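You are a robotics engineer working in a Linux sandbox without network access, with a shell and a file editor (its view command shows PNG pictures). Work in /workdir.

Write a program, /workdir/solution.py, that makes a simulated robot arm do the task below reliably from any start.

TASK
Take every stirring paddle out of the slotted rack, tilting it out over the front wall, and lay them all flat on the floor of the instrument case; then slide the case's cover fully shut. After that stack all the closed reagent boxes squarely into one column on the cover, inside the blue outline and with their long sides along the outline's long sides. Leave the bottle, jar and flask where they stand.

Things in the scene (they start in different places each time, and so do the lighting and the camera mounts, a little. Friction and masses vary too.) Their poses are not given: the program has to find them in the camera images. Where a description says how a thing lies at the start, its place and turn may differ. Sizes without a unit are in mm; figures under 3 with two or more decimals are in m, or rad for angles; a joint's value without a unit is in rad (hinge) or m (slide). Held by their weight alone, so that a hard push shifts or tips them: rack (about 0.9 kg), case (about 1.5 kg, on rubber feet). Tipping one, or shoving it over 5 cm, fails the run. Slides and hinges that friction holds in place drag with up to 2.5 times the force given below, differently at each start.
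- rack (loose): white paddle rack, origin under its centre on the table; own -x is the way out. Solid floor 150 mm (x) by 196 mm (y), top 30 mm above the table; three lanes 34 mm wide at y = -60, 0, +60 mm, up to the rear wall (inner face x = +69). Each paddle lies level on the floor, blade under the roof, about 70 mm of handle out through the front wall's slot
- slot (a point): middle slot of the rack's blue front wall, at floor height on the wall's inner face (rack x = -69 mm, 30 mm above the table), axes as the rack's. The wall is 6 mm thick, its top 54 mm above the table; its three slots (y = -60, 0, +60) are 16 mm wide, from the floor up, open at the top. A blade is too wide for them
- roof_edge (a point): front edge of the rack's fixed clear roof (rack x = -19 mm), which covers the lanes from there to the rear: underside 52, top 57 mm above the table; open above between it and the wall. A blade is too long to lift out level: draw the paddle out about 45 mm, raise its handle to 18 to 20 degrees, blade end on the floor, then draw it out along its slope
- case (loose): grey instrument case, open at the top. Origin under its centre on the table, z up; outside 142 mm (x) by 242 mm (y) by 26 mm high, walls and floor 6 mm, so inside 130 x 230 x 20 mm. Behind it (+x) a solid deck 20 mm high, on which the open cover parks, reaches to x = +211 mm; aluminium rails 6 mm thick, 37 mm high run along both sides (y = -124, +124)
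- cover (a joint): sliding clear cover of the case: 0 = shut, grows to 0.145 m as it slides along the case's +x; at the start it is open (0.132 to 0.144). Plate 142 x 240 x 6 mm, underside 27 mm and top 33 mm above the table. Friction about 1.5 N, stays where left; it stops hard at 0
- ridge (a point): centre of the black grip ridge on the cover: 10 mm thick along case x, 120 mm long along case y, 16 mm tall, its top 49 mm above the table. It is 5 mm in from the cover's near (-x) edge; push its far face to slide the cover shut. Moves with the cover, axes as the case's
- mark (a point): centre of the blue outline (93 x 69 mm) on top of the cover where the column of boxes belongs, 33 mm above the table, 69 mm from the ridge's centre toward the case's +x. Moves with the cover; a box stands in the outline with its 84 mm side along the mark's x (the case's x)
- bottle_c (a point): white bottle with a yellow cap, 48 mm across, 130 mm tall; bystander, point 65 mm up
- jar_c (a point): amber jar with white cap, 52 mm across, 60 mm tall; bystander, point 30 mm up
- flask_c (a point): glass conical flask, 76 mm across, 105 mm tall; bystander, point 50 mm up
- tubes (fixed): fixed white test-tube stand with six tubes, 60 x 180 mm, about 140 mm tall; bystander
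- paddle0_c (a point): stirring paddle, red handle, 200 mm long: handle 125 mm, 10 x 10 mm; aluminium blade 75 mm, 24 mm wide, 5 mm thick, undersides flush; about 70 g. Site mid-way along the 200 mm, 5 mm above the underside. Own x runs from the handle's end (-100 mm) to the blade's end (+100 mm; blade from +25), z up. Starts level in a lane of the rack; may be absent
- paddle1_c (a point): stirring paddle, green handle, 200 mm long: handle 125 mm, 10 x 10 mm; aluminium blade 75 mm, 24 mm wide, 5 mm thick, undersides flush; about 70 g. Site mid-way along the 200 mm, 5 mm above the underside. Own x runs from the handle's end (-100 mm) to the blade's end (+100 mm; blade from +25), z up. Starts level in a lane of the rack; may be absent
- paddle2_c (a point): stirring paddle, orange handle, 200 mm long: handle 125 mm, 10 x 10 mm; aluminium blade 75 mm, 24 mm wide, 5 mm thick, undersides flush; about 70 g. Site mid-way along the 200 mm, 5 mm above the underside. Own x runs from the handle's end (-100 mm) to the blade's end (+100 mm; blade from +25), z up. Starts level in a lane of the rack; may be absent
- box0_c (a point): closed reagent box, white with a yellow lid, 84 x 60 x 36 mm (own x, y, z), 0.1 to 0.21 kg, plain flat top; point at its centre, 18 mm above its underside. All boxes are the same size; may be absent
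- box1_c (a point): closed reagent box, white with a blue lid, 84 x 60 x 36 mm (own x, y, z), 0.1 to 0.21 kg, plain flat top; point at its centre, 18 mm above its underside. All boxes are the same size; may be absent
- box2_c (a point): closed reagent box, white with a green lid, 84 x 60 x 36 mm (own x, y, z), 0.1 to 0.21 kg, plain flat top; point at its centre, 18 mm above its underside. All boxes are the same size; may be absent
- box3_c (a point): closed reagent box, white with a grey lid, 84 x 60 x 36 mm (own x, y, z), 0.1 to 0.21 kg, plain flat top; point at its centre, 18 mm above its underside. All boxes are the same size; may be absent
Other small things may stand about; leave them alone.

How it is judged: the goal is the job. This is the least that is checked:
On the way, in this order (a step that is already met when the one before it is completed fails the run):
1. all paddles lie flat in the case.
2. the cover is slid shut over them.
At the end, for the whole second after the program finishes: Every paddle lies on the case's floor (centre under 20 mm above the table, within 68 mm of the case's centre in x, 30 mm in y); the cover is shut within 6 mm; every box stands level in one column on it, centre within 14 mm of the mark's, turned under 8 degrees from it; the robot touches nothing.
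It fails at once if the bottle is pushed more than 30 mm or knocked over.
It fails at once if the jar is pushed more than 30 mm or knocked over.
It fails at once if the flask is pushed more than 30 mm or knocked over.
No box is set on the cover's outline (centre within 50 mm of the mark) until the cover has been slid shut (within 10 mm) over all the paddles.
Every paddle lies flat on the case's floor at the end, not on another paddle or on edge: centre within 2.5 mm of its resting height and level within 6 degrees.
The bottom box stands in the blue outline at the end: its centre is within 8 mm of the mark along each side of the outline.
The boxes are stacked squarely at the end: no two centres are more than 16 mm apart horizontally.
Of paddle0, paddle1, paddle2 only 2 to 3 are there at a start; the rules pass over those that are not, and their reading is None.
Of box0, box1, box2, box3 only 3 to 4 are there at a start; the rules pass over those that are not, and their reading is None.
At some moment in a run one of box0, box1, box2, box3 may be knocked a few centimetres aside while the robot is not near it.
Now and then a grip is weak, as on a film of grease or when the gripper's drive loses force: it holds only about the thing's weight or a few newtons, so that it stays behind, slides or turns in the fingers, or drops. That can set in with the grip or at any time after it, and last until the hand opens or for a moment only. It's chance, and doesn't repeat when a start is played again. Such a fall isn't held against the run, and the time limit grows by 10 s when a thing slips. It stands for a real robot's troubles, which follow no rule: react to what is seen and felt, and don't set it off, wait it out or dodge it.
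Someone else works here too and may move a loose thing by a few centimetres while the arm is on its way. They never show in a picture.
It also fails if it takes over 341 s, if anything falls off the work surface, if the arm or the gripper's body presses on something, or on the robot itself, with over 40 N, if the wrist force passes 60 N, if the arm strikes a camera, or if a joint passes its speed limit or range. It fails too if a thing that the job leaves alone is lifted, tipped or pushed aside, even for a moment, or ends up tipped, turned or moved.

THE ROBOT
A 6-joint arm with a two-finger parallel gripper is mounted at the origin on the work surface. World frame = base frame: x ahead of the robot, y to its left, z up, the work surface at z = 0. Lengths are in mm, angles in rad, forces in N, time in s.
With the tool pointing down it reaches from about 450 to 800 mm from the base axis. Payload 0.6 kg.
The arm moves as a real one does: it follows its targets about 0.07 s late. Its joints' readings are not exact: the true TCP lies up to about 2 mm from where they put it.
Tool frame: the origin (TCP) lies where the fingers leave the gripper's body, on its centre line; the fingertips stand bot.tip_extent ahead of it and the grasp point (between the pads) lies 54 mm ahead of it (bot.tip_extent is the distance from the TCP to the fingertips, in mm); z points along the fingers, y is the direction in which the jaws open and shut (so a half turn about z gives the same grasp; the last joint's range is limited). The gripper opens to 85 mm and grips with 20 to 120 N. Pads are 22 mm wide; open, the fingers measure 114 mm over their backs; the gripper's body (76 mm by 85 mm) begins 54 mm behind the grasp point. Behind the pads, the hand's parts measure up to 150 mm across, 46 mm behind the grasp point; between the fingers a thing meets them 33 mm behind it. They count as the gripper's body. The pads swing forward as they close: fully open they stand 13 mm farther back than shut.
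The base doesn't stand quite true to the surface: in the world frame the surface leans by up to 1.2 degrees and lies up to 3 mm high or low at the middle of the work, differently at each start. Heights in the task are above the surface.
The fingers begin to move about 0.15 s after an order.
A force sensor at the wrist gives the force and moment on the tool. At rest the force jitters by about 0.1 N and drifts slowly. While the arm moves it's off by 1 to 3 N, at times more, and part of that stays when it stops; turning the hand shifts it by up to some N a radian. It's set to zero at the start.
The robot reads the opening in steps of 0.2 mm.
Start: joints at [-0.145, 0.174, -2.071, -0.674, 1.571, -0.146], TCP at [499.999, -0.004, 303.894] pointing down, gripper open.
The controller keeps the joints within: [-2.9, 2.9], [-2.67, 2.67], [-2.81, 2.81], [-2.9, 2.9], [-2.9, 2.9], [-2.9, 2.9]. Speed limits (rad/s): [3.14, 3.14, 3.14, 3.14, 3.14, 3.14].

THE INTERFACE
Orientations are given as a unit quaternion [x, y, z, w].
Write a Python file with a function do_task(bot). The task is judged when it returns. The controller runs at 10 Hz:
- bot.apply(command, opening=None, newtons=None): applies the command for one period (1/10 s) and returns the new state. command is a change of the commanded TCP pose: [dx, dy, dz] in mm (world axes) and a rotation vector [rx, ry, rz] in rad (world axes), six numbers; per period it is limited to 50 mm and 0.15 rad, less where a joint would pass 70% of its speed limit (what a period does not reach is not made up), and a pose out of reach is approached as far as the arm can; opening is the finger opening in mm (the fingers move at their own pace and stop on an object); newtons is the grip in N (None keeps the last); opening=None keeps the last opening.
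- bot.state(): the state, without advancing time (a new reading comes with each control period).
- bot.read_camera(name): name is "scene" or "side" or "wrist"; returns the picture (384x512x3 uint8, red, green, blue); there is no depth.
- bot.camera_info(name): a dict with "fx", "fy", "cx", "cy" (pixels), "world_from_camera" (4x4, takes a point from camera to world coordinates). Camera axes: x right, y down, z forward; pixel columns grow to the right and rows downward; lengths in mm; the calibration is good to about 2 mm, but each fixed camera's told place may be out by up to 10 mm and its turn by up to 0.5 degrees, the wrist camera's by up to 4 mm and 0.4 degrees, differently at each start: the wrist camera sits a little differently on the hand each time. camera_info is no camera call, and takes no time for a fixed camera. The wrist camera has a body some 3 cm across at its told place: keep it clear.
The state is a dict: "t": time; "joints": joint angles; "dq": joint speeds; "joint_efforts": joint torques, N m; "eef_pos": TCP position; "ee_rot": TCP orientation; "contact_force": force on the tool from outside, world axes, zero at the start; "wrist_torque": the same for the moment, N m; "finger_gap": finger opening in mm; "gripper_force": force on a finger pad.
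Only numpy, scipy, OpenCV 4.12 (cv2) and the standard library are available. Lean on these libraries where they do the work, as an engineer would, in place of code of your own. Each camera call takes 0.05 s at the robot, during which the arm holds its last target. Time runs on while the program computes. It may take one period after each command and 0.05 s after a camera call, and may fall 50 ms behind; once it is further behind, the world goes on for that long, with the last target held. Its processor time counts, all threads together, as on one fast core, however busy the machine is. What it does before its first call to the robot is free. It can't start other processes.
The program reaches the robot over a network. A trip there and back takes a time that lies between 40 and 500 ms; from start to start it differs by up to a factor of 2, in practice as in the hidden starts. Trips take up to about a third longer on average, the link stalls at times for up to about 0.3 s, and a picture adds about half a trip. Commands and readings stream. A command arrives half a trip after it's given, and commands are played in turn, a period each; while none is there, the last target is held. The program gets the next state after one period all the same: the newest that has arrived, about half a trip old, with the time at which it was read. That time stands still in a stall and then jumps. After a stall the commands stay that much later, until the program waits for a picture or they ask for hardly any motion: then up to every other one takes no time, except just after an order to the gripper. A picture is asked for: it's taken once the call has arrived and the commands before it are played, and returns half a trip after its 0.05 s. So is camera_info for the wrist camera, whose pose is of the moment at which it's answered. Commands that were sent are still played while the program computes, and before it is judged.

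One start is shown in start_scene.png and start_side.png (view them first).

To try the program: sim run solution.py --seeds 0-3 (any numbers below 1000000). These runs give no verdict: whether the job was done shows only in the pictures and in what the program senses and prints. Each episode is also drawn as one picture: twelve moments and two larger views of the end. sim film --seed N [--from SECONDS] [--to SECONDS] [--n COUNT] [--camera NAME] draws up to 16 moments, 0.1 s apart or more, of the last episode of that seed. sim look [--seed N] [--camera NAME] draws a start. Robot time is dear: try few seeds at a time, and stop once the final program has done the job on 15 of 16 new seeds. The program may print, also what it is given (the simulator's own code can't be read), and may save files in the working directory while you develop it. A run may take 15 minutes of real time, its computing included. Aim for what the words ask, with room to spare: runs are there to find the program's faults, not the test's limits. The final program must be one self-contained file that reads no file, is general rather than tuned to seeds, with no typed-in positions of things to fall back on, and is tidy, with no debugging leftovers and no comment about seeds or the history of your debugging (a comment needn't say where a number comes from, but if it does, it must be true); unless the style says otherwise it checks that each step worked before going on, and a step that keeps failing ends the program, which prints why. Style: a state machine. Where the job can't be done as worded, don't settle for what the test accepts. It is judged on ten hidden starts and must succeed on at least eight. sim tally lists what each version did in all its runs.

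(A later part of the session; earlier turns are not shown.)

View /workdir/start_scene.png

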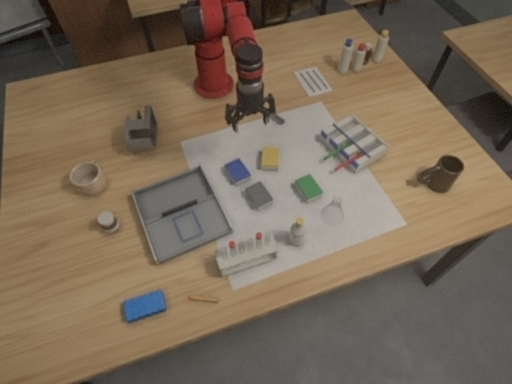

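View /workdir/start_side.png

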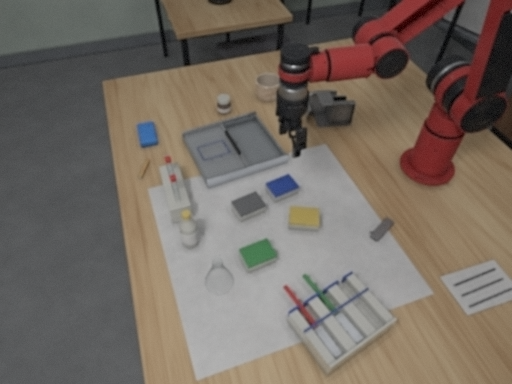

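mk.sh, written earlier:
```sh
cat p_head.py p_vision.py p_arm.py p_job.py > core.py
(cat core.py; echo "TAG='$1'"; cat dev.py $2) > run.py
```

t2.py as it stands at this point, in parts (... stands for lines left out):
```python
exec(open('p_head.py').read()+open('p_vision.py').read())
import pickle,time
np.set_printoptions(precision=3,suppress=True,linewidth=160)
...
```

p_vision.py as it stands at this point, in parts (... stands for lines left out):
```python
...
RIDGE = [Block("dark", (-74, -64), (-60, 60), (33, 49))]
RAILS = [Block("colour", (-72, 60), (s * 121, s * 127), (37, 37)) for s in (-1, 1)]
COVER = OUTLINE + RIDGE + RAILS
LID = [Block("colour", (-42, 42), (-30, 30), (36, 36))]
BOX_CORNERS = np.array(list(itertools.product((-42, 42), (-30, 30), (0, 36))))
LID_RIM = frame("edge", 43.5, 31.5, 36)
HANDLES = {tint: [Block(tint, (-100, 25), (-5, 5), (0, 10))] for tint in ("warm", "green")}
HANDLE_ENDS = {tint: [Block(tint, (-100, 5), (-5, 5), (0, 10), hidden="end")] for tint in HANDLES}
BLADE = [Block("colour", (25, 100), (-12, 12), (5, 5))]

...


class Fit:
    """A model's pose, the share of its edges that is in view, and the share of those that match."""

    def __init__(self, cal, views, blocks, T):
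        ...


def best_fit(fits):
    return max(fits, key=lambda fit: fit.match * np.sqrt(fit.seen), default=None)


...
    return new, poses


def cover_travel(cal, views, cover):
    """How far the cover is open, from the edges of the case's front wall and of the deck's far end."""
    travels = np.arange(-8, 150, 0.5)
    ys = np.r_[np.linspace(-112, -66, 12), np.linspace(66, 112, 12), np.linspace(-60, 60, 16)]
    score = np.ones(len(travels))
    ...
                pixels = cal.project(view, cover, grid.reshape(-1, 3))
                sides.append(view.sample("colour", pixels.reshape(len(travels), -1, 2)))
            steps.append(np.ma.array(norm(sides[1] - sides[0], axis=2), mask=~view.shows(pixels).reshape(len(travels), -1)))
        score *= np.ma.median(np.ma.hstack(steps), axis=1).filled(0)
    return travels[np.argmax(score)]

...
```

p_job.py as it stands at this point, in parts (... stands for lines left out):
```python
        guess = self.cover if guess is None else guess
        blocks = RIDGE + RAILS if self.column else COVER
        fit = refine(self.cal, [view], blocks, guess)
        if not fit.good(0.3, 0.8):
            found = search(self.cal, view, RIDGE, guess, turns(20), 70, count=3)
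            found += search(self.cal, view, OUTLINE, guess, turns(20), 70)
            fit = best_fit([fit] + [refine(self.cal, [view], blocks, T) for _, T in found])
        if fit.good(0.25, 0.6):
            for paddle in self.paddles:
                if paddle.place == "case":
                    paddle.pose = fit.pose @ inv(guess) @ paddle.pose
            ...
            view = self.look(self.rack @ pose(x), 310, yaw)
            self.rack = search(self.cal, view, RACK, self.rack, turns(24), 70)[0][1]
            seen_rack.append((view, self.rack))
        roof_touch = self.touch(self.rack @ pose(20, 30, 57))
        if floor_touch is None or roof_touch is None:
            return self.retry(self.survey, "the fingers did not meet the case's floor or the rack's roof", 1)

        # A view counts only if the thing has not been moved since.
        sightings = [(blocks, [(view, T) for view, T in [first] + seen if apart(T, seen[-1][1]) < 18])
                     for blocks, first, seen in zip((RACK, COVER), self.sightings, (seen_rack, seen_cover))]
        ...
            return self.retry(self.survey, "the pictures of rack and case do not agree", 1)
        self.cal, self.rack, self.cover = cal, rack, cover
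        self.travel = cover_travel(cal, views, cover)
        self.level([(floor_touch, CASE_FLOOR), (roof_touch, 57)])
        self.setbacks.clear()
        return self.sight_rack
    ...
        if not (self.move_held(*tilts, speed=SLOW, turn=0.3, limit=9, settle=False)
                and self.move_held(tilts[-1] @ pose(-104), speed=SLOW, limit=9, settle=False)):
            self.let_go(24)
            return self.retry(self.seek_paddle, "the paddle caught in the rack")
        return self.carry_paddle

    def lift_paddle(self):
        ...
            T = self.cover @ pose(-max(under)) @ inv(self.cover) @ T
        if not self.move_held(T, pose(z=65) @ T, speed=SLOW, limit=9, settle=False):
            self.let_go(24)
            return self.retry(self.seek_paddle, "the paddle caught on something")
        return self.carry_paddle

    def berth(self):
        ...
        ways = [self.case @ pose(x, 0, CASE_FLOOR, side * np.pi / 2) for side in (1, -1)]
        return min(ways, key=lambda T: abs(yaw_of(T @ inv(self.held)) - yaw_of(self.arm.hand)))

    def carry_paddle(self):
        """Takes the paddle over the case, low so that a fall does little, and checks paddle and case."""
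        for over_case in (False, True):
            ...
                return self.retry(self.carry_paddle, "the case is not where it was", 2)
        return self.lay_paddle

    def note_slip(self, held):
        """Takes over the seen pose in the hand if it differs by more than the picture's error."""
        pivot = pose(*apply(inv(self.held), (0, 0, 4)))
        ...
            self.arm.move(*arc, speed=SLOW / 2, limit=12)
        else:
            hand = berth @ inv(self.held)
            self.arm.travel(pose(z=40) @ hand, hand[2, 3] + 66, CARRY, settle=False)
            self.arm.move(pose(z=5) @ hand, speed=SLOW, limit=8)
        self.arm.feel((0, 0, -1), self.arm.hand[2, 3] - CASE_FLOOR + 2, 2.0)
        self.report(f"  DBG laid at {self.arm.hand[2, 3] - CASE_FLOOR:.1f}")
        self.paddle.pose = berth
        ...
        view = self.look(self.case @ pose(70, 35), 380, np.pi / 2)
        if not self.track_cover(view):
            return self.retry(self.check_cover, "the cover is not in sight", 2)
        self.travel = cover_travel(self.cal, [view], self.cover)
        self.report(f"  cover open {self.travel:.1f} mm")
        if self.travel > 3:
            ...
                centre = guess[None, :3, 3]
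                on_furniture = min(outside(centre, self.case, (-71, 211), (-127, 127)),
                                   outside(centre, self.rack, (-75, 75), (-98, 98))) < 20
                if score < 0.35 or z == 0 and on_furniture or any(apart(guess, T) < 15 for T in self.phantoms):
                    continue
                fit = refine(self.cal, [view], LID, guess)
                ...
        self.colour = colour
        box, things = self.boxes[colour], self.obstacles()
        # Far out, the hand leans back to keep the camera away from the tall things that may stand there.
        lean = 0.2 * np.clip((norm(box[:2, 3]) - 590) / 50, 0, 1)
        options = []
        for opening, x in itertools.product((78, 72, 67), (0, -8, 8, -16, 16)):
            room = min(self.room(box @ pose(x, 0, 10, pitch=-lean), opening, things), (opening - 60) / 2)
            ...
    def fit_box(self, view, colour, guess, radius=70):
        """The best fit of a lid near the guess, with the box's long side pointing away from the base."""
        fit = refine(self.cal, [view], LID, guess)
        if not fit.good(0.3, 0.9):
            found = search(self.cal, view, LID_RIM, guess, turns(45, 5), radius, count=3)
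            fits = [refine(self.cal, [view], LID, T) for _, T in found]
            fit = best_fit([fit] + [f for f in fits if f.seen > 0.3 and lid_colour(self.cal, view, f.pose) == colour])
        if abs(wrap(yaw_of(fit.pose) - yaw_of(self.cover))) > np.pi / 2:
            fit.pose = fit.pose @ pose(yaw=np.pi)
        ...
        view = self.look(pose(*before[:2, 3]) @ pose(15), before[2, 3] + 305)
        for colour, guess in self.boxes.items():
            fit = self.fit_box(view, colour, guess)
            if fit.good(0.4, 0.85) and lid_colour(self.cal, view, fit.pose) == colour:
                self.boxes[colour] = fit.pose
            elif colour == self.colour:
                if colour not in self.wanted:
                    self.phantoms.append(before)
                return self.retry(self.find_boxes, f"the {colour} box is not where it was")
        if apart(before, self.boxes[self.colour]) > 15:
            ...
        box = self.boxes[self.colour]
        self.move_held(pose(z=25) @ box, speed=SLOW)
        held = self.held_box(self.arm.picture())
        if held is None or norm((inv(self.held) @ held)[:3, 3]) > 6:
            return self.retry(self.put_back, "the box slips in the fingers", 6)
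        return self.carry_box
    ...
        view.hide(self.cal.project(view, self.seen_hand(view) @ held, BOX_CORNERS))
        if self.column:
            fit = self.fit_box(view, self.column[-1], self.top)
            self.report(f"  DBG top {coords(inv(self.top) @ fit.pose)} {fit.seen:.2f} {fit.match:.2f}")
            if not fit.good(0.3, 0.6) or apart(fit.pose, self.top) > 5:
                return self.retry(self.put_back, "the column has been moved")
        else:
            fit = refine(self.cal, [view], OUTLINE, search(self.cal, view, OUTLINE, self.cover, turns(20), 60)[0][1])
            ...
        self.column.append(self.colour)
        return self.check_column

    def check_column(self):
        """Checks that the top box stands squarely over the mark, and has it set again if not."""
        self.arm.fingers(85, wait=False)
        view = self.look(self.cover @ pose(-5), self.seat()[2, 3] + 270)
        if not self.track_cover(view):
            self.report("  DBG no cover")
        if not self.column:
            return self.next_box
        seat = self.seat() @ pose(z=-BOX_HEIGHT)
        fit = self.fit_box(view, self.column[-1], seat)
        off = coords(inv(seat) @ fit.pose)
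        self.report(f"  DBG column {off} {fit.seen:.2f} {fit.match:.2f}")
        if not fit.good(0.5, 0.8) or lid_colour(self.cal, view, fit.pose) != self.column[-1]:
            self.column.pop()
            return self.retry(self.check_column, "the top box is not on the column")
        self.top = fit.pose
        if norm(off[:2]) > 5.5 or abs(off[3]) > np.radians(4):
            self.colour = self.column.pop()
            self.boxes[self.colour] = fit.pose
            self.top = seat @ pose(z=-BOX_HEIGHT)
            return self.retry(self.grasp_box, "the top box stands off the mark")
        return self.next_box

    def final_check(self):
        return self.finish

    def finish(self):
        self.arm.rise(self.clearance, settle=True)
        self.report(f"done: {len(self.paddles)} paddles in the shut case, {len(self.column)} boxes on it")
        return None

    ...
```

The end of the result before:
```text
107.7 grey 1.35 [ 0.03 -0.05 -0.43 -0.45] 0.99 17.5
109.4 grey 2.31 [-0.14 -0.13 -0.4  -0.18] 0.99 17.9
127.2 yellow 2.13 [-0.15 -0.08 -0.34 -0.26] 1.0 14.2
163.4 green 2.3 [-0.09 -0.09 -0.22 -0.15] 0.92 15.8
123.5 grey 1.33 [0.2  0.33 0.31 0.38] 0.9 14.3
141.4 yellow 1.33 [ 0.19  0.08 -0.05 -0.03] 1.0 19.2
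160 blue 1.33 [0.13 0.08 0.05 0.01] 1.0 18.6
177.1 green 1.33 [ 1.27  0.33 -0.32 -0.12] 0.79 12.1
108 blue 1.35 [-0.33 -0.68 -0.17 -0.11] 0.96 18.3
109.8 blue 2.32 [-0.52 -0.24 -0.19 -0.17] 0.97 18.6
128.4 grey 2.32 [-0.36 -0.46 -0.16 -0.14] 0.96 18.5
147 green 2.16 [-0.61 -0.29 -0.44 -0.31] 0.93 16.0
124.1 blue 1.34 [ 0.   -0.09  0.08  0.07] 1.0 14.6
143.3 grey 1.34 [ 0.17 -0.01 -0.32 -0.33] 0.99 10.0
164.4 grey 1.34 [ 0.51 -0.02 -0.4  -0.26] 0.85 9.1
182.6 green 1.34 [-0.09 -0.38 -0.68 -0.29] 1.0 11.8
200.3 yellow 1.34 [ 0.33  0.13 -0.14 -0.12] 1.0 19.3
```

```bash
cd /workdir; python3 - <<'E'
s=open('p_vision.py').read()
s=s.replace('LID = [Block("colour", (-42, 42), (-30, 30), (36, 36))]','LID = [Block("colour", (-41.75, 41.75), (-29.75, 29.75), (36, 36))]')
s=s.replace("(-100, 25), (-5, 5), (0, 10))] for tint","(-100, 25), (-5, 5), (4, 10))] for tint").replace('(-5, 5), (0, 10), hidden="end")','(-5, 5), (4, 10), hidden="end")')
s=s.replace("HANDLES = {","# Only the upper part of a handle's sides shows its colour.\nHANDLES = {")
s=s.replace("fit.match * np.sqrt(fit.seen)","fit.contrast * fit.seen ** 0.25")
s=s.replace('''def cover_travel(cal, views, cover):
    """How far the cover is open, from the edges of the case's front wall and of the deck's far end."""
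    travels = np.arange(-8, 150, 0.5)''','''def cover_travel(cal, views, cover, least, most):
    """How far the cover is open, from the edges of the case's front wall and of the deck's far end."""
    travels = np.arange(least, most, 0.5)''')
s=s.replace("axis=1).filled(0)","axis=1).filled(1)")
s=s.replace('''    """A model's pose, the share of its edges that is in view, and the share of those that match."""''','''    """A model's pose, the share of its edges that is seen, the share of those that match, and how sharply."""''')
open('p_vision.py','w').write(s)

s=open('p_job.py').read()
a=s.index("        # A view counts only");b=s.index("        self.level([")
s=s[:a]+'''        # If a thing has been moved meanwhile, its earlier and later views count as separate sightings.
        seen = [[self.sightings[0]] + seen_rack, [self.sightings[1]] + seen_cover]
        for cuts in ((0, 0), (0, 1), (0, 2), (1, 0), (2, 0)):
            sightings = [(blocks, views[cut:]) for blocks, views, cut in zip((RACK, COVER), seen, cuts)]
            sightings += [(blocks, views[:cut]) for blocks, views, cut in zip((RACK, COVER), seen, cuts) if cut]
            cal, poses = calibrate(self.cal, sightings)
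            matches = [Fit(cal, [view], blocks, T).match for (blocks, views), T in zip(sightings, poses) for view, _ in views]
            self.report(f"  DBG cal {cuts} {np.array(matches)} {(cal.mount - self.cal.mount)[:3, 3]}")
            if min(matches) > 0.7 and norm((cal.mount - self.cal.mount)[:3, 3]) < 8:
                break
        else:
            return self.retry(self.survey, "the pictures of rack and case do not agree", 1)
        self.cal, (self.rack, self.cover) = cal, poses[:2]
        self.travel = cover_travel(cal, [view for view, _ in sightings[1][1]], self.cover, 130, 146)
'''+s[b:]
s=s.replace("self.rack @ pose(20, 30, 57)","self.rack @ pose(28, 0, 57)")
s=s.replace("cover_travel(self.cal, [view], self.cover)","cover_travel(self.cal, [view], self.cover, max(self.travel - 10, -4), self.travel + 16)")
s=s.replace('''        if not fit.good(0.3, 0.8):
            found = search(self.cal, view, RIDGE''','''        if not fit.good(0.3, 0.85) or fit.contrast < 11:
            found = search(self.cal, view, RIDGE''')
s=s.replace('''        if fit.good(0.25, 0.6):
            for paddle''','''        self.report(f"  DBG cover {coords(inv(guess) @ fit.pose)[[0, 1, 3]]} {fit.seen:.2f} {fit.match:.2f} {fit.contrast:.1f}")
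        if fit.good(0.25, 0.6):
            for paddle''')

a=s.index("    def carry_paddle(");b=s.index("    def note_slip(")
s=s[:a]+'''    def check_hold(self):
        """Takes a picture and updates the paddle's pose in the hand. Returns the picture, or None if it is gone."""
        view = self.arm.picture()
        held = self.held_paddle(view)
        self.debug_held(held)
        if held is None:
            self.paddle.pose = self.arm.hand @ self.held
            self.let_go(24)
            return None
        self.note_slip(held)
        return view

    def carry_height(self, clear):
        """The hand's height at which the paddle's lowest end is clear above the table."""
        return clear - min(0.0, *apply(self.held, [(-100, 0, 0), (100, 0, 0)])[:, 2])

    def level_paddle(self):
        """Levels the hand and checks that the paddle came along."""
        x, y, z, yaw = coords(self.arm.hand)[:4]
        self.arm.move(pose(x, y, max(z, self.carry_height(72)), yaw), speed=CARRY, turn=0.6)
        if not self.check_hold():
            return self.retry(self.seek_paddle, "the paddle has dropped", 6)
        return self.carry_paddle

    def carry_paddle(self):
        """Takes the paddle over the case, low so that a fall does little, and checks paddle and case."""
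        self.arm.rise(self.carry_height(72), CARRY)
        yaw = yaw_of(self.berth() @ inv(self.held))
        spot = self.case @ pose(45, -45 * np.sign(wrap(yaw - yaw_of(self.case))))
        watch = pose(*spot[:2, 3], max(150, self.carry_height(72)), yaw)
        near = watch.copy()
        near[:3, 3] += (self.arm.hand - watch)[:3, 3] * [*[min(1, 100 / max(apart(watch, self.arm.hand), 1))] * 2, 0.8]
        self.arm.move(near, watch, speed=CARRY)
        view = self.check_hold()
        if not view:
            return self.retry(self.seek_paddle, "the paddle has dropped", 6)
        if not self.track_cover(view):
            self.arm.move(pose(z=90) @ self.arm.hand, speed=CARRY)
            if not self.track_cover(self.arm.picture()):
                return self.retry(self.carry_paddle, "the case is not where it was", 2)
        return self.lay_paddle

'''+s[b:]
s=s.replace('''"the paddle caught in the rack")
        return self.carry_paddle''','''"the paddle caught in the rack")
        return self.level_paddle''').replace('''"the paddle caught on something")
        return self.carry_paddle''','''"the paddle caught on something")
        return self.level_paddle''')
s=s.replace('''            self.arm.travel(pose(z=40) @ hand, hand[2, 3] + 66, CARRY, settle=False)
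            self.arm.move(pose(z=5) @ hand, speed=SLOW, limit=8)
''','''            self.arm.move(pose(z=70) @ hand, pose(z=45) @ hand, speed=CARRY, settle=False)
            if not self.arm.move(pose(z=5) @ hand, speed=SLOW, limit=6) and self.arm.hand[2, 3] > hand[2, 3] + 12:
                return self.retry(self.carry_paddle, "the paddle met something above the case's floor", 3)
''')
s=s.replace("        lean = 0.2 * np.clip((norm(box[:2, 3]) - 590) / 50, 0, 1)\n","        # Close in, it leans out to spare the arm's folding.\n        lean = np.interp(norm(box[:2, 3]), (400, 455, 590, 640), (-0.25, 0, 0, 0.2))\n")
s=s.replace('''                if score < 0.35 or z == 0 and on_furniture or any(apart(guess, T) < 15 for T in self.phantoms):''','''                phantom = sum(apart(guess, T) < 15 for T in self.phantoms) >= (2 if score > 0.5 else 1)
                if score < 0.38 or z == 0 and on_furniture or phantom or not 350 < norm(centre) < 820:''')
s=s.replace('''                if colour not in self.wanted:
                    self.phantoms.append(before)''','''                self.phantoms.append(before)''')
s=s.replace("if fit.good(0.4, 0.85) and lid_colour","if fit.good(0.4, 0.75) and lid_colour")
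s=s.replace('''        if not fit.good(0.3, 0.9):
            found''','''        if not fit.good(0.3, 0.75) or lid_colour(self.cal, view, fit.pose) != colour:
            found''')
s=s.replace('''            fit = best_fit([fit] + [f for f in fits if f.seen > 0.3 and lid_colour(self.cal, view, f.pose) == colour])''','''            fit = best_fit(f for f in fits if f.good(0.4, 0.8) and lid_colour(self.cal, view, f.pose) == colour) or fit''')
s=s.replace('''            if not fit.good(0.3, 0.6) or apart(fit.pose, self.top) > 5:
                return''','''            clear = fit.good(0.3, 0.75) and fit.contrast > 9  # a grey lid may hardly show against the cover
            if lid_colour(self.cal, view, self.top) != self.column[-1] or clear and apart(fit.pose, self.top) > 5:
                return''')
s=s.replace("{coords(inv(self.top) @ fit.pose)} {fit.seen:.2f} {fit.match:.2f}","{coords(inv(self.top) @ fit.pose)} {fit.seen:.2f} {fit.match:.2f} {fit.contrast:.1f}")
a=s.index("    def check_column(");b=s.index("    def final_check(")
s=s[:a]+'''    def check_column(self):
        """Checks that the top box stands squarely over the mark, and has it set again if not."""
        self.arm.fingers(85, wait=False)
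        for x, y in ((-5, 0), (30, 90), (30, -90)):
            view = self.look(self.cover @ pose(x, y), self.seat()[2, 3] + 270)
            if not self.track_cover(view):
                continue
            if not self.column:
                return self.next_box
            seat = self.seat() @ pose(z=-BOX_HEIGHT)
            fit = self.fit_box(view, self.column[-1], seat)
            off = coords(inv(seat) @ fit.pose)
            self.report(f"  DBG column {off} {fit.seen:.2f} {fit.match:.2f} {fit.contrast:.1f}")
            if fit.good(0.5, 0.7) and lid_colour(self.cal, view, fit.pose) == self.column[-1]:
                break
        else:
            if not self.column:
                return self.retry(self.check_column, "the case is not in sight", 1)
            self.column.pop()
            return self.retry(self.check_column, "the top box is not on the column")
        self.top = fit.pose
        if norm(off[:2]) > 5.5 or abs(off[3]) > np.radians(4):
            self.colour = self.column.pop()
            self.boxes[self.colour] = fit.pose
            self.top = seat @ pose(z=-BOX_HEIGHT)
            return self.retry(self.grasp_box, "the top box stands off the mark")
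        return self.next_box

'''+s[b:]
s=s.replace("if held is None or norm((inv(self.held) @ held)[:3, 3]) > 6:","if held is None or norm((inv(self.held) @ held)[:3, 3]) > 7:")
open('p_job.py','w').write(s)
E
cat > f.sh <<'E'
grep -v -E "s  (next_|grasp_|sight_|lift_|carry_|lay_|draw_|check_|set_|level_|survey|calib)|DBG (held|hover|laid|set|outline)|DBG (grey|blue|green|yellow) room|drawn" $1
E
sh mk.sh c; sim run run.py --seeds 2-7 > c1.txt; sh f.sh c1.txt
```

```text
seed 2: ran (215.77 s, 7.66 s of it while the program computed)
  peaks (forces smoothed over 0.04 s; joint_speed as a share of its limit): {'wrist_N': 32.84, 'joint_speed': 0.46}; upsets: ['case was moved 19 mm at 14.6 s', 'box3 knocked at 58.8 s']
  printed:
    tag c_23731
      32.6 s    DBG cal (0, 0) [0.96 0.67 0.99 0.99 1.   0.95] [ 3.36 -0.61 -0.  ]
      32.6 s    DBG cal (0, 1) [0.96 0.68 0.98 1.   0.95 0.99] [ 3.29 -0.47 -0.  ]
      32.6 s    DBG cal (0, 2) [0.96 0.67 0.97 0.95 0.99 1.  ] [ 3.22 -0.94 -0.  ]
      32.6 s    DBG cal (1, 0) [0.67 0.99 0.99 1.   0.96 0.97] [ 3.6  -0.73 -0.  ]
      32.6 s    DBG cal (2, 0) [0.98 0.99 1.   0.95 0.96 0.67] [ 3.03 -0.49 -0.  ]
      32.6 s    the pictures of rack and case do not agree
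      66.3 s    DBG cal (0, 0) [0.95 0.7  0.97 0.93 0.98 0.97] [ 3.29  0.2  -0.  ]
      66.3 s    DBG cal (0, 1) [0.95 0.69 0.96 0.98 0.97 0.95] [ 3.42 -0.02 -0.  ]
      66.3 s    DBG cal (0, 2) [0.96 0.7  0.95 0.97 0.94 0.99] [ 3.15 -0.31 -0.  ]
      66.3 s    DBG cal (1, 0) [0.71 0.96 0.93 0.98 0.97 0.96] [ 3.73  0.04 -0.  ]
      66.3 s    felt minus seen: 3.1 mm at the case, 1.4 mm at the rack; cover open 134 mm
      85.5 s    DBG cover [ 0.47 -0.22  0.  ] 0.64 0.74 10.5
      92.3 s    DBG cover [-0.01  0.48  0.  ] 0.65 0.99 15.6
      92.3 s    DBG [-35.27  -0.06   6.     1.57   0.     0.  ] 1.00 0.96
     112.9 s    DBG cover [ 0.16 -0.26  0.  ] 0.65 0.74 10.7
     119.5 s    DBG cover [ 0.38  0.29 -0.  ] 0.65 0.98 15.6
     119.5 s    DBG [-35.79  -0.42   6.     1.57   0.     0.  ] 1.00 0.97
     119.5 s    DBG [32.72 -0.94  6.    1.57  0.    0.  ] 1.00 1.00
     119.5 s  shut_cover
     122.2 s    DBG cover [-0.17 -0.36 -0.  ] 0.94 0.95 16.5
     131.1 s    DBG stop True -1.2
     134.9 s    DBG cover [-2.16 -0.18  0.  ] 0.76 0.93 14.8
     134.9 s    cover open -1.0 mm
     134.9 s  find_boxes
     141.6 s    DBG grey 0.62 [457.67 143.11   0.     0.11   0.     0.  ] 1.00 0.99 19.1
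     141.6 s    DBG yellow 0.59 [657.19  21.77   0.    -0.1    0.     0.  ] 1.00 1.00 14.6
     141.6 s    DBG blue 0.74 [624.44 160.61   0.    -0.11   0.     0.  ] 1.00 0.99 19.7
     141.6 s    DBG yellow 0.73 [657.6   21.64   0.    -0.1    0.     0.  ] 1.00 1.00 13.9
     141.6 s    DBG grey 0.66 [459.29 142.89   0.     0.11   0.     0.  ] 1.00 0.96 18.8
     141.6 s    DBG green 0.63 [496.4   13.91   0.     0.26   0.     0.  ] 1.00 0.94 15.5
     141.6 s    DBG blue 0.70 [624.55 162.87   0.    -0.11   0.     0.  ] 1.00 1.00 17.1
     141.6 s    DBG grey 0.62 [459.08 143.34   0.     0.12   0.     0.  ] 1.00 1.00 18.0
     160.8 s    DBG cover [-0.92  0.52  0.  ] 0.97 0.96 18.8
     160.8 s    DBG column [ 0.56  0.34  0.   -0.    0.    0.  ] 1.00 0.97 15.7
     172.1 s    DBG top [ 1.67 -0.07  0.    0.    0.    0.  ] 0.66 0.98 13.7
     178.3 s    DBG cover [-0.08  0.04 -0.  ] 1.00 0.96 18.6
     178.3 s    DBG column [0.56 0.39 0.   0.   0.   0.  ] 1.00 1.00 19.3
     190.7 s    DBG top [ 0.07 -0.14  0.    0.    0.    0.  ] 0.65 1.00 20.0
     196.7 s    DBG cover [0.11 0.16 0.  ] 1.00 0.97 18.7
     196.7 s    DBG column [-0.2   0.08  0.   -0.    0.    0.  ] 1.00 1.00 18.6
     208.2 s    DBG top [ 0.26 -0.12  0.    0.    0.    0.  ] 0.65 0.93 16.3
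     214.2 s    DBG cover [ 0.39  0.08 -0.  ] 1.00 0.83 16.0
     214.2 s    DBG column [-1.26  0.33  0.    0.01  0.    0.  ] 1.00 0.84 12.3
     214.2 s  finish
     214.2 s  done: 2 paddles in the shut case, 4 boxes on it
seed 3: ran (198.62 s, 4.53 s of it while the program computed)
  peaks (forces smoothed over 0.04 s; joint_speed as a share of its limit): {'wrist_N': 27.85, 'joint_speed': 0.64}; upsets: ['case was moved 25 mm at 9.4 s', 'box3 knocked at 49.7 s']
  printed:
    tag c_6975
      33.3 s    DBG cal (0, 0) [0.69 0.77 0.97 0.41 0.43 0.92] [ 2.15  2.25 -0.  ]
      33.3 s    DBG cal (0, 1) [0.98 0.83 0.96 0.96 0.93 0.97] [ 0.67  0.41 -0.  ]
      33.3 s    felt minus seen: -0.1 mm at the case, -1.0 mm at the rack; cover open 145 mm
      48.7 s    it has slid 2 mm and turned 7 degrees in the fingers
      51.5 s    DBG cover [0.8  0.19 0.  ] 0.64 0.93 14.3
      58.1 s    DBG cover [-0.1   0.01 -0.  ] 0.68 0.95 14.7
      58.1 s    DBG [-35.49  -0.37   6.     1.57   0.     0.  ] 1.00 0.99
      77.3 s    it has slid 6 mm and turned 2 degrees in the fingers
      80.1 s    DBG cover [-0.05 -0.15  0.  ] 0.64 0.75 11.3
      86.6 s    DBG cover [ 0.43 -0.   -0.  ] 0.67 0.94 14.6
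      86.6 s    DBG [-35.59   0.02   6.     1.57   0.     0.  ] 1.00 1.00
      86.6 s    DBG [34.3  -1.63  6.    1.57  0.    0.  ] 1.00 1.00
      86.6 s  shut_cover
      89.4 s    DBG cover [-1.33 -0.13 -0.01] 0.87 0.83 14.1
      98.0 s    DBG stop True 5.1
     102.0 s    DBG cover [-1.6  -0.37  0.  ] 0.76 0.91 14.1
     102.0 s    cover open 3.5 mm
     102.0 s    the cover is not shut
     102.0 s  shut_cover
     104.5 s    DBG cover [ 0.49  0.45 -0.  ] 1.00 0.93 15.7
     112.0 s    DBG stop False -15.5
     116.0 s    DBG cover [ 0.34 -0.3   0.  ] 0.76 0.84 12.7
     116.0 s    cover open -1.0 mm
     116.0 s  find_boxes
     123.1 s    DBG yellow 0.70 [477.35 -15.1    0.     0.25   0.     0.  ] 1.00 1.00 16.9
     123.1 s    DBG green 0.62 [624.01  46.52   0.     0.04   0.     0.  ] 1.00 0.99 18.4
     123.1 s    DBG grey 0.43 [487.83 156.17   0.    -0.07   0.     0.  ] 1.00 0.99 16.5
     123.1 s    DBG green 0.72 [623.89  45.5    0.     0.04   0.     0.  ] 1.00 1.00 18.0
     123.1 s    DBG blue 0.68 [683.79 145.82   0.    -0.2    0.     0.  ] 1.00 1.00 18.7
     123.1 s    DBG grey 0.59 [488.61 155.23   0.    -0.08   0.     0.  ] 1.00 0.94 17.5
     123.1 s    DBG yellow 0.59 [478.62 -15.28   0.     0.25   0.     0.  ] 1.00 1.00 15.0
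     123.1 s    DBG blue 0.67 [683.58 147.05   0.    -0.2    0.     0.  ] 1.00 0.99 17.3
     123.1 s    DBG yellow 0.54 [478.28 -14.99   0.     0.25   0.     0.  ] 1.00 0.87 12.3
     123.1 s    DBG grey 0.49 [488.22 155.87   0.    -0.07   0.     0.  ] 1.00 1.00 15.8
     135.6 s    it has slid 5 mm and turned -1 degrees in the fingers
     141.0 s    DBG cover [-0.61  0.45  0.  ] 1.00 0.92 17.1
     141.0 s    DBG column [-0.12 -1.77  0.    0.    0.    0.  ] 1.00 0.99 18.3
     153.5 s    DBG top [2.03 0.22 0.   0.   0.   0.  ] 0.47 0.88 15.8
     159.5 s    DBG cover [-0.42  0.29 -0.  ] 1.00 0.86 16.7
     159.5 s    DBG column [ 0.72 -0.13  0.    0.    0.    0.  ] 1.00 1.00 15.5
     173.1 s    DBG top [ 1.11 -0.47  0.    0.    0.    0.  ] 0.50 0.91 14.9
     179.4 s    DBG cover [1.55 0.19 0.  ] 1.00 0.78 14.5
     179.4 s    DBG column [-1.5   0.51  0.    0.    0.    0.  ] 1.00 1.00 17.4
     190.8 s    DBG top [ 0.3  -0.55  0.    0.    0.    0.  ] 0.66 1.00 19.1
     197.1 s    DBG cover [-3.4   0.19 -0.  ] 1.00 0.78 12.5
     197.1 s    DBG column [3.84 0.35 0.   0.   0.   0.  ] 1.00 1.00 19.2
     197.1 s  finish
     197.1 s  done: 2 paddles in the shut case, 4 boxes on it
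seed 4: ran (200.47 s, 3.98 s of it while the program computed)
  peaks (forces smoothed over 0.04 s; joint_speed as a share of its limit): {'wrist_N': 28.04, 'joint_speed': 0.48}
  printed:
    tag c_37495
      32.0 s    DBG cal (0, 0) [0.96 0.75 0.94 0.96 0.84 0.87] [-0.27  0.97 -0.  ]
      32.0 s    felt minus seen: 6.4 mm at the case, 4.4 mm at the rack; cover open 142 mm
      51.6 s    DBG cover [0.44 0.   0.  ] 0.58 0.74 9.2
      58.5 s    DBG cover [-0.05  0.14  0.  ] 0.64 0.99 13.6
      58.5 s    DBG [-34.86  -0.73   6.     1.57   0.     0.  ] 1.00 1.00
      78.5 s    DBG cover [ 0.11 -0.19 -0.  ] 0.57 0.73 9.1
      85.1 s    DBG cover [-0.07  0.28  0.  ] 0.64 0.97 13.2
      85.1 s    DBG [-34.94  -0.62   6.     1.57   0.     0.  ] 1.00 1.00
      85.1 s    DBG [34.25 -0.36  6.    1.56  0.    0.  ] 1.00 0.93
      85.1 s  shut_cover
      87.8 s    DBG cover [-0.64 -0.43 -0.  ] 0.87 0.88 14.3
      96.8 s    DBG stop True -0.1
     100.8 s    DBG cover [-2.62  0.58  0.  ] 0.76 0.93 14.4
     100.8 s    cover open 4.0 mm
     100.8 s    the cover is not shut
     100.8 s  shut_cover
     103.4 s    DBG cover [ 0.66  0.4  -0.  ] 0.87 0.82 12.1
     111.0 s    DBG stop False -15.0
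     115.0 s    DBG cover [-0.55  0.28  0.  ] 0.76 0.89 13.4
     115.0 s    cover open -1.5 mm
     115.0 s  find_boxes
     121.7 s    DBG yellow 0.52 [647.13  46.33   0.    -0.06   0.     0.  ] 0.97 1.00 9.5
     121.7 s    DBG grey 0.42 [441.52 133.51   0.     1.45   0.     0.  ] 0.88 0.87 13.3
     121.7 s    DBG green 0.76 [661.45 154.63   0.     0.1    0.     0.  ] 1.00 1.00 17.5
     121.7 s    DBG blue 0.70 [543.03 -46.97   0.     0.01   0.     0.  ] 1.00 1.00 17.2
     121.7 s    DBG yellow 0.67 [647.67  45.65   0.    -0.04   0.     0.  ] 1.00 1.00 13.4
     121.7 s    DBG grey 0.58 [432.17 145.44   0.    -0.13   0.     0.  ] 0.82 0.91 17.5
     121.7 s    DBG yellow 0.65 [648.56  46.38   0.    -0.04   0.     0.  ] 1.00 0.99 14.4
     121.7 s    DBG grey 0.62 [429.85 145.18   0.    -0.14   0.     0.  ] 1.00 0.97 16.1
     121.7 s    DBG green 0.59 [662.04 156.45   0.     0.1    0.     0.  ] 1.00 0.97 15.5
     141.3 s    DBG cover [-1.03  1.   -0.  ] 0.95 0.91 16.9
     141.3 s    DBG column [ 1.73 -0.92  0.    0.    0.    0.  ] 1.00 1.00 19.8
     154.8 s    DBG top [0.12 0.63 0.   0.01 0.   0.  ] 0.62 0.67 10.7
     161.3 s    DBG cover [-0.72  0.41  0.  ] 1.00 0.81 14.4
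     161.3 s    DBG column [ 0.13 -0.16  0.   -0.01  0.    0.  ] 1.00 0.94 13.9
     174.8 s    DBG top [ 1.11 -0.63  0.    0.01  0.    0.  ] 0.65 1.00 16.6
     180.9 s    DBG cover [-0.25  0.11  0.  ] 1.00 0.81 14.4
     180.9 s    DBG column [-0.47  0.57  0.   -0.    0.    0.  ] 1.00 0.90 14.0
     192.4 s    DBG top [ 1.07 -0.48  0.    0.    0.    0.  ] 0.62 0.98 19.0
     199.0 s    DBG cover [ 0.55  0.17 -0.  ] 1.00 0.94 17.7
     199.0 s    DBG column [-2.11  0.68  0.   -0.    0.    0.  ] 1.00 1.00 17.9
     199.0 s  finish
     199.0 s  done: 2 paddles in the shut case, 4 boxes on it
seed 5: ran (137.61 s, 4.29 s of it while the program computed)
  peaks (forces smoothed over 0.04 s; joint_speed as a share of its limit): {'wrist_N': 25.34, 'joint_speed': 0.45}; upsets: ['box3 knocked at 73.5 s']
  printed:
    tag c_18037
      31.5 s    DBG cal (0, 0) [1.   0.97 0.99 0.98 0.99 0.96] [-2.05 -1.15 -0.  ]
      31.5 s    felt minus seen: 5.0 mm at the case, 2.8 mm at the rack; cover open 132 mm
      49.0 s    DBG cover [ 1.62  0.15 -0.  ] 0.56 0.73 8.3
      56.1 s    DBG cover [-0.83 -0.06  0.  ] 0.66 0.97 15.5
      56.1 s    DBG [-34.3   -0.58   6.     1.57   0.     0.  ] 1.00 1.00
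      75.1 s    DBG cover [ 0.43  0.12 -0.  ] 0.55 0.51 6.2
      76.7 s    DBG cover [ 0.43  0.11 -0.  ] 0.74 0.71 10.5
      83.7 s    DBG cover [ 1.95  0.   -0.  ] 0.69 0.96 15.3
      83.7 s    DBG [-36.83  -0.65   6.     1.57   0.     0.  ] 1.00 1.00
      83.7 s    DBG [31.58 -1.71  6.    1.57  0.    0.  ] 1.00 1.00
      96.2 s    the paddle did not follow the hand out of its lane
      96.2 s  seek_paddle
     102.3 s    DBG seek [526.06 338.7   32.61   1.29  -0.     0.  ] 1.00 0.88 [np.float64(13.80105592807134), np.float64(1.0253799632191658)]
     115.3 s    it has slid 27 mm and turned 7 degrees in the fingers
     115.3 s    DBG cover [  2.13 -31.39  -0.02] 0.53 0.70 9.3
     118.8 s    the paddle met something above the case's floor
     121.0 s    it has slid 14 mm and turned -2 degrees in the fingers
     121.0 s    DBG cover [ 0.16  0.12 -0.  ] 0.57 0.68 9.1
     123.5 s    the paddle met something above the case's floor
     125.7 s    DBG cover [0.03 0.   0.  ] 0.56 0.66 8.6
     128.5 s    the paddle met something above the case's floor
     130.9 s    DBG cover [0.03 0.12 0.  ] 0.56 0.67 8.7
     133.3 s    the paddle met something above the case's floor
     133.3 s  giving up: the paddle met something above the case's floor
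seed 6: stopped at 195.56 s: the force at the wrist passed 60 N (195.56 s, 5.94 s of it while the program computed)
  peaks (forces smoothed over 0.04 s; joint_speed as a share of its limit): {'wrist_N': 60.34, 'joint_speed': 0.48}; upsets: ['box0 knocked at 21.8 s']
  printed:
    tag c_27100
      31.3 s    DBG cal (0, 0) [0.95 0.71 0.97 0.98 0.83 0.9 ] [ 0.49 -0.71  0.  ]
      31.3 s    felt minus seen: -0.1 mm at the case, -1.5 mm at the rack; cover open 139 mm
      50.2 s    DBG cover [ 0.51  0.03 -0.  ] 0.62 0.74 9.7
      57.2 s    DBG cover [ 0.06 -0.04  0.  ] 0.63 0.95 13.0
      57.2 s    DBG [-35.36  -0.22   6.     1.57   0.     0.  ] 1.00 1.00
      70.2 s    the paddle did not follow the hand out of its lane
      70.2 s  seek_paddle
      76.2 s    DBG seek [476.92 350.26  31.81   1.54  -0.03  -0.  ] 1.00 0.73 [np.float64(9.602101740737757), np.float64(2.3559908544023833)]
      76.2 s    DBG green 0.48 [481.72 126.75   0.    -0.04   0.     0.  ] 0.63 0.95 17.8
      85.5 s    it has slid 22 mm and turned 4 degrees in the fingers
      89.7 s    it has slid 14 mm and turned 3 degrees in the fingers
      89.7 s    DBG cover [  4.1  -35.74  -0.03] 0.48 0.80 10.1
      97.0 s    DBG cover [ 0.17  0.41 -0.  ] 0.63 0.98 13.6
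      97.0 s    DBG [-35.46   0.6    6.     1.57   0.     0.  ] 1.00 1.00
      97.0 s    DBG [ 35.95 -14.53   6.     1.57   0.     0.  ] 1.00 0.68
      97.0 s    a paddle does not lie right in the case
      97.0 s  seek_paddle
     103.0 s    DBG seek [ 560.8  -306.95   24.39    1.5     0.19    0.  ] 1.00 0.90 [np.float64(19.048899521430332), np.float64(5.993724298973878)]
     114.3 s    DBG cover [-0.18 -0.34 -0.  ] 0.62 0.75 9.4
     120.6 s    DBG cover [0.08 0.27 0.  ] 0.63 0.97 13.4
     120.6 s    DBG [-35.38   0.4    6.     1.57   0.     0.  ] 1.00 1.00
     120.6 s    DBG [33.42 -0.64  6.    1.56  0.    0.  ] 1.00 0.89
     120.6 s  shut_cover
     123.2 s    DBG cover [-1.13 -0.13 -0.  ] 0.87 0.85 14.3
     132.0 s    DBG stop True 0.0
     136.0 s    DBG cover [-2.19  0.41 -0.  ] 0.76 0.92 14.8
     136.0 s    cover open -1.0 mm
     136.0 s  find_boxes
     142.4 s    DBG green 0.64 [480.74 122.61   0.    -0.03   0.     0.  ] 1.00 0.99 18.9
     142.4 s    DBG blue 0.50 [ 656.51 -120.99    0.     -0.08    0.      0.  ] 1.00 0.93 16.3
     142.4 s    DBG grey 0.43 [ 320.27 -354.71    0.      1.15    0.      0.  ] 1.00 0.87 9.9
     142.4 s    DBG grey 0.41 [673.13 -35.15   0.     0.02   0.     0.  ] 1.00 0.85 15.4
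     142.4 s    DBG green 0.69 [479.96 121.28   0.    -0.05   0.     0.  ] 1.00 0.87 15.8
     142.4 s    DBG yellow 0.58 [720.91  91.03   0.    -1.37   0.     0.  ] 1.00 0.85 12.3
     142.4 s    DBG blue 0.46 [ 656.79 -121.89    0.     -0.08    0.      0.  ] 1.00 0.91 14.9
     142.4 s    DBG grey 0.43 [670.73 -52.05   0.     0.11   0.     0.  ] 1.00 0.85 16.7
     142.4 s    DBG green 0.60 [480.86 122.7    0.    -0.03   0.     0.  ] 1.00 1.00 16.5
     142.4 s    DBG grey 0.42 [329.06 427.86   0.     1.59   0.     0.  ] 1.00 0.87 8.3
     161.7 s    DBG cover [-0.41  0.5  -0.  ] 0.95 0.90 15.9
     161.7 s    DBG column [ 0.96 -0.01  0.   -0.01  0.    0.  ] 1.00 0.82 10.9
     163.6 s    the grey box is not where it was
     163.6 s  find_boxes
     169.8 s    DBG blue 0.51 [ 724.76 -129.3     0.     -0.08    0.      0.  ] 1.00 0.93 15.4
     169.8 s    DBG grey 0.41 [595.42 -36.2    0.    -0.79   0.     0.  ] 1.00 0.85 14.9
     169.8 s    DBG grey 0.66 [469.25  -3.29   0.     0.12   0.     0.  ] 1.00 0.94 17.0
     169.8 s    DBG yellow 0.56 [720.28  97.57   0.    -1.18   0.     0.  ] 0.94 0.88 12.6
     169.8 s    DBG grey 0.48 [638.31  -2.42   0.    -0.78   0.     0.  ] 1.00 0.93 16.1
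     169.8 s    DBG grey 0.46 [679.66  39.78   0.    -0.79   0.     0.  ] 1.00 0.88 16.0
     169.8 s    DBG grey 0.44 [662.58  22.34   0.    -0.78   0.     0.  ] 1.00 0.94 15.3
     169.8 s    DBG grey 0.60 [470.36  -3.17   0.     0.13   0.     0.  ] 1.00 0.85 14.7
     169.8 s    DBG yellow 0.52 [720.15  98.4    0.    -1.18   0.     0.  ] 1.00 0.91 13.7
     169.8 s    DBG grey 0.52 [639.37 -10.62   0.    -0.77   0.     0.  ] 1.00 0.94 16.8
     169.8 s    DBG grey 0.48 [595.78 -54.72   0.    -0.77   0.     0.  ] 1.00 0.99 17.7
     182.5 s    DBG top [ 0.67 -0.85  0.    0.02  0.    0.  ] 0.65 0.93 18.4
     189.0 s    DBG cover [-0.48  0.27 -0.  ] 1.00 0.88 14.4
     189.0 s    DBG column [ 0.85 -0.01  0.   -0.01  0.    0.  ] 1.00 0.96 12.8
seed 7: ran (226.62 s, 3.87 s of it while the program computed)
  peaks (forces smoothed over 0.04 s; joint_speed as a share of its limit): {'wrist_N': 26.72, 'joint_speed': 0.49}; upsets: ['box1 knocked at 33.3 s']
  printed:
    tag c_92929
      32.0 s    DBG cal (0, 0) [0.99 0.96 0.96 0.95 0.96 0.97] [0.6  2.13 0.  ]
      32.0 s    felt minus seen: 1.6 mm at the case, 0.4 mm at the rack; cover open 146 mm
      50.5 s    DBG cover [ 0.74  0.07 -0.  ] 0.63 0.94 14.3
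      57.2 s    DBG cover [-0.09  0.22  0.  ] 0.65 0.96 15.1
      57.2 s    DBG [-35.67  -0.39   6.     1.57   0.     0.  ] 1.00 1.00
      78.6 s    DBG cover [ 0.17 -0.22 -0.  ] 0.63 0.93 14.2
      85.2 s    DBG cover [ 0.    0.06 -0.  ] 0.65 0.98 15.4
      85.2 s    DBG [-35.77  -0.66   6.     1.57   0.     0.  ] 1.00 1.00
      85.2 s    DBG [33.21 -1.7   6.    1.56  0.    0.  ] 1.00 0.82
     103.1 s    it has slid 6 mm and turned 3 degrees in the fingers
     106.8 s    DBG cover [-0.06 -0.1  -0.  ] 0.63 0.93 14.5
     112.9 s    DBG cover [-0.1   0.33  0.  ] 0.65 0.98 15.5
     112.9 s    DBG [-35.64  -0.67   6.     1.57   0.     0.  ] 1.00 1.00
     112.9 s    DBG [33.49 -1.59  6.    1.56  0.    0.  ] 1.00 0.88
     112.9 s    DBG [ 0.25 -1.95  6.    1.57  0.    0.  ] 1.00 1.00
     112.9 s  shut_cover
     115.5 s    DBG cover [-0.68 -0.4  -0.  ] 0.87 0.94 16.6
     123.9 s    DBG stop True 4.2
     127.9 s    DBG cover [-1.74  0.37 -0.  ] 0.76 0.94 14.7
     127.9 s    cover open 3.5 mm
     127.9 s    the cover is not shut
     127.9 s  shut_cover
     130.6 s    DBG cover [ 0.5  -0.06  0.  ] 0.87 0.95 15.9
     138.7 s    DBG stop False -15.5
     142.8 s    DBG cover [ 0.64  0.59 -0.  ] 0.76 0.88 13.2
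     142.8 s    cover open 0.0 mm
     142.8 s  find_boxes
     149.8 s    DBG green 0.62 [477.35 136.47   0.    -0.3    0.     0.  ] 1.00 0.96 18.8
     149.8 s    DBG yellow 0.47 [447.38 -47.26   0.    -0.21   0.     0.  ] 0.76 0.96 13.4
     149.8 s    DBG blue 0.73 [588.81 -34.82   0.     0.     0.     0.  ] 1.00 1.00 18.0
     149.8 s    DBG grey 0.59 [678.16 101.89   0.    -0.07   0.     0.  ] 1.00 1.00 16.2
     149.8 s    DBG yellow 0.48 [441.01 -46.11   0.    -0.19   0.     0.  ] 1.00 0.99 13.3
     149.8 s    DBG green 0.66 [476.11 136.8    0.    -0.3    0.     0.  ] 1.00 0.96 16.7
     149.8 s    DBG blue 0.62 [588.68 -29.55   0.     0.01   0.     0.  ] 1.00 0.93 13.4
     149.8 s    DBG grey 0.54 [677.89 102.95   0.    -0.06   0.     0.  ] 1.00 0.91 16.3
     169.4 s    DBG cover [-1.03  0.54 -0.  ] 0.95 0.97 17.9
     169.4 s    DBG column [ 1.87 -0.24  0.    0.01  0.    0.  ] 1.00 0.88 17.1
     181.1 s    DBG top [ 0.32 -0.32  0.   -0.    0.    0.  ] 0.65 0.82 14.4
     187.1 s    DBG cover [-0.1   0.07  0.  ] 1.00 0.95 17.4
     187.1 s    DBG column [ 0.76  0.11  0.   -0.    0.    0.  ] 1.00 1.00 18.4
     199.6 s    DBG top [ 0.19 -0.28  0.    0.    0.    0.  ] 0.62 1.00 20.0
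     205.8 s    DBG cover [-0.15  0.07 -0.  ] 1.00 0.96 17.3
     205.8 s    DBG column [0.68 0.42 0.   0.   0.   0.  ] 1.00 1.00 17.2
     218.9 s    DBG top [ 0.41 -0.52  0.    0.    0.    0.  ] 0.65 1.00 17.5
     225.1 s    DBG cover [-0.08  0.24 -0.  ] 1.00 0.96 17.7
     225.1 s    DBG column [-0.38  0.67  0.    0.    0.    0.  ] 1.00 0.90 12.6
     225.1 s  finish
     225.1 s  done: 3 paddles in the shut case, 4 boxes on it
6 run
```

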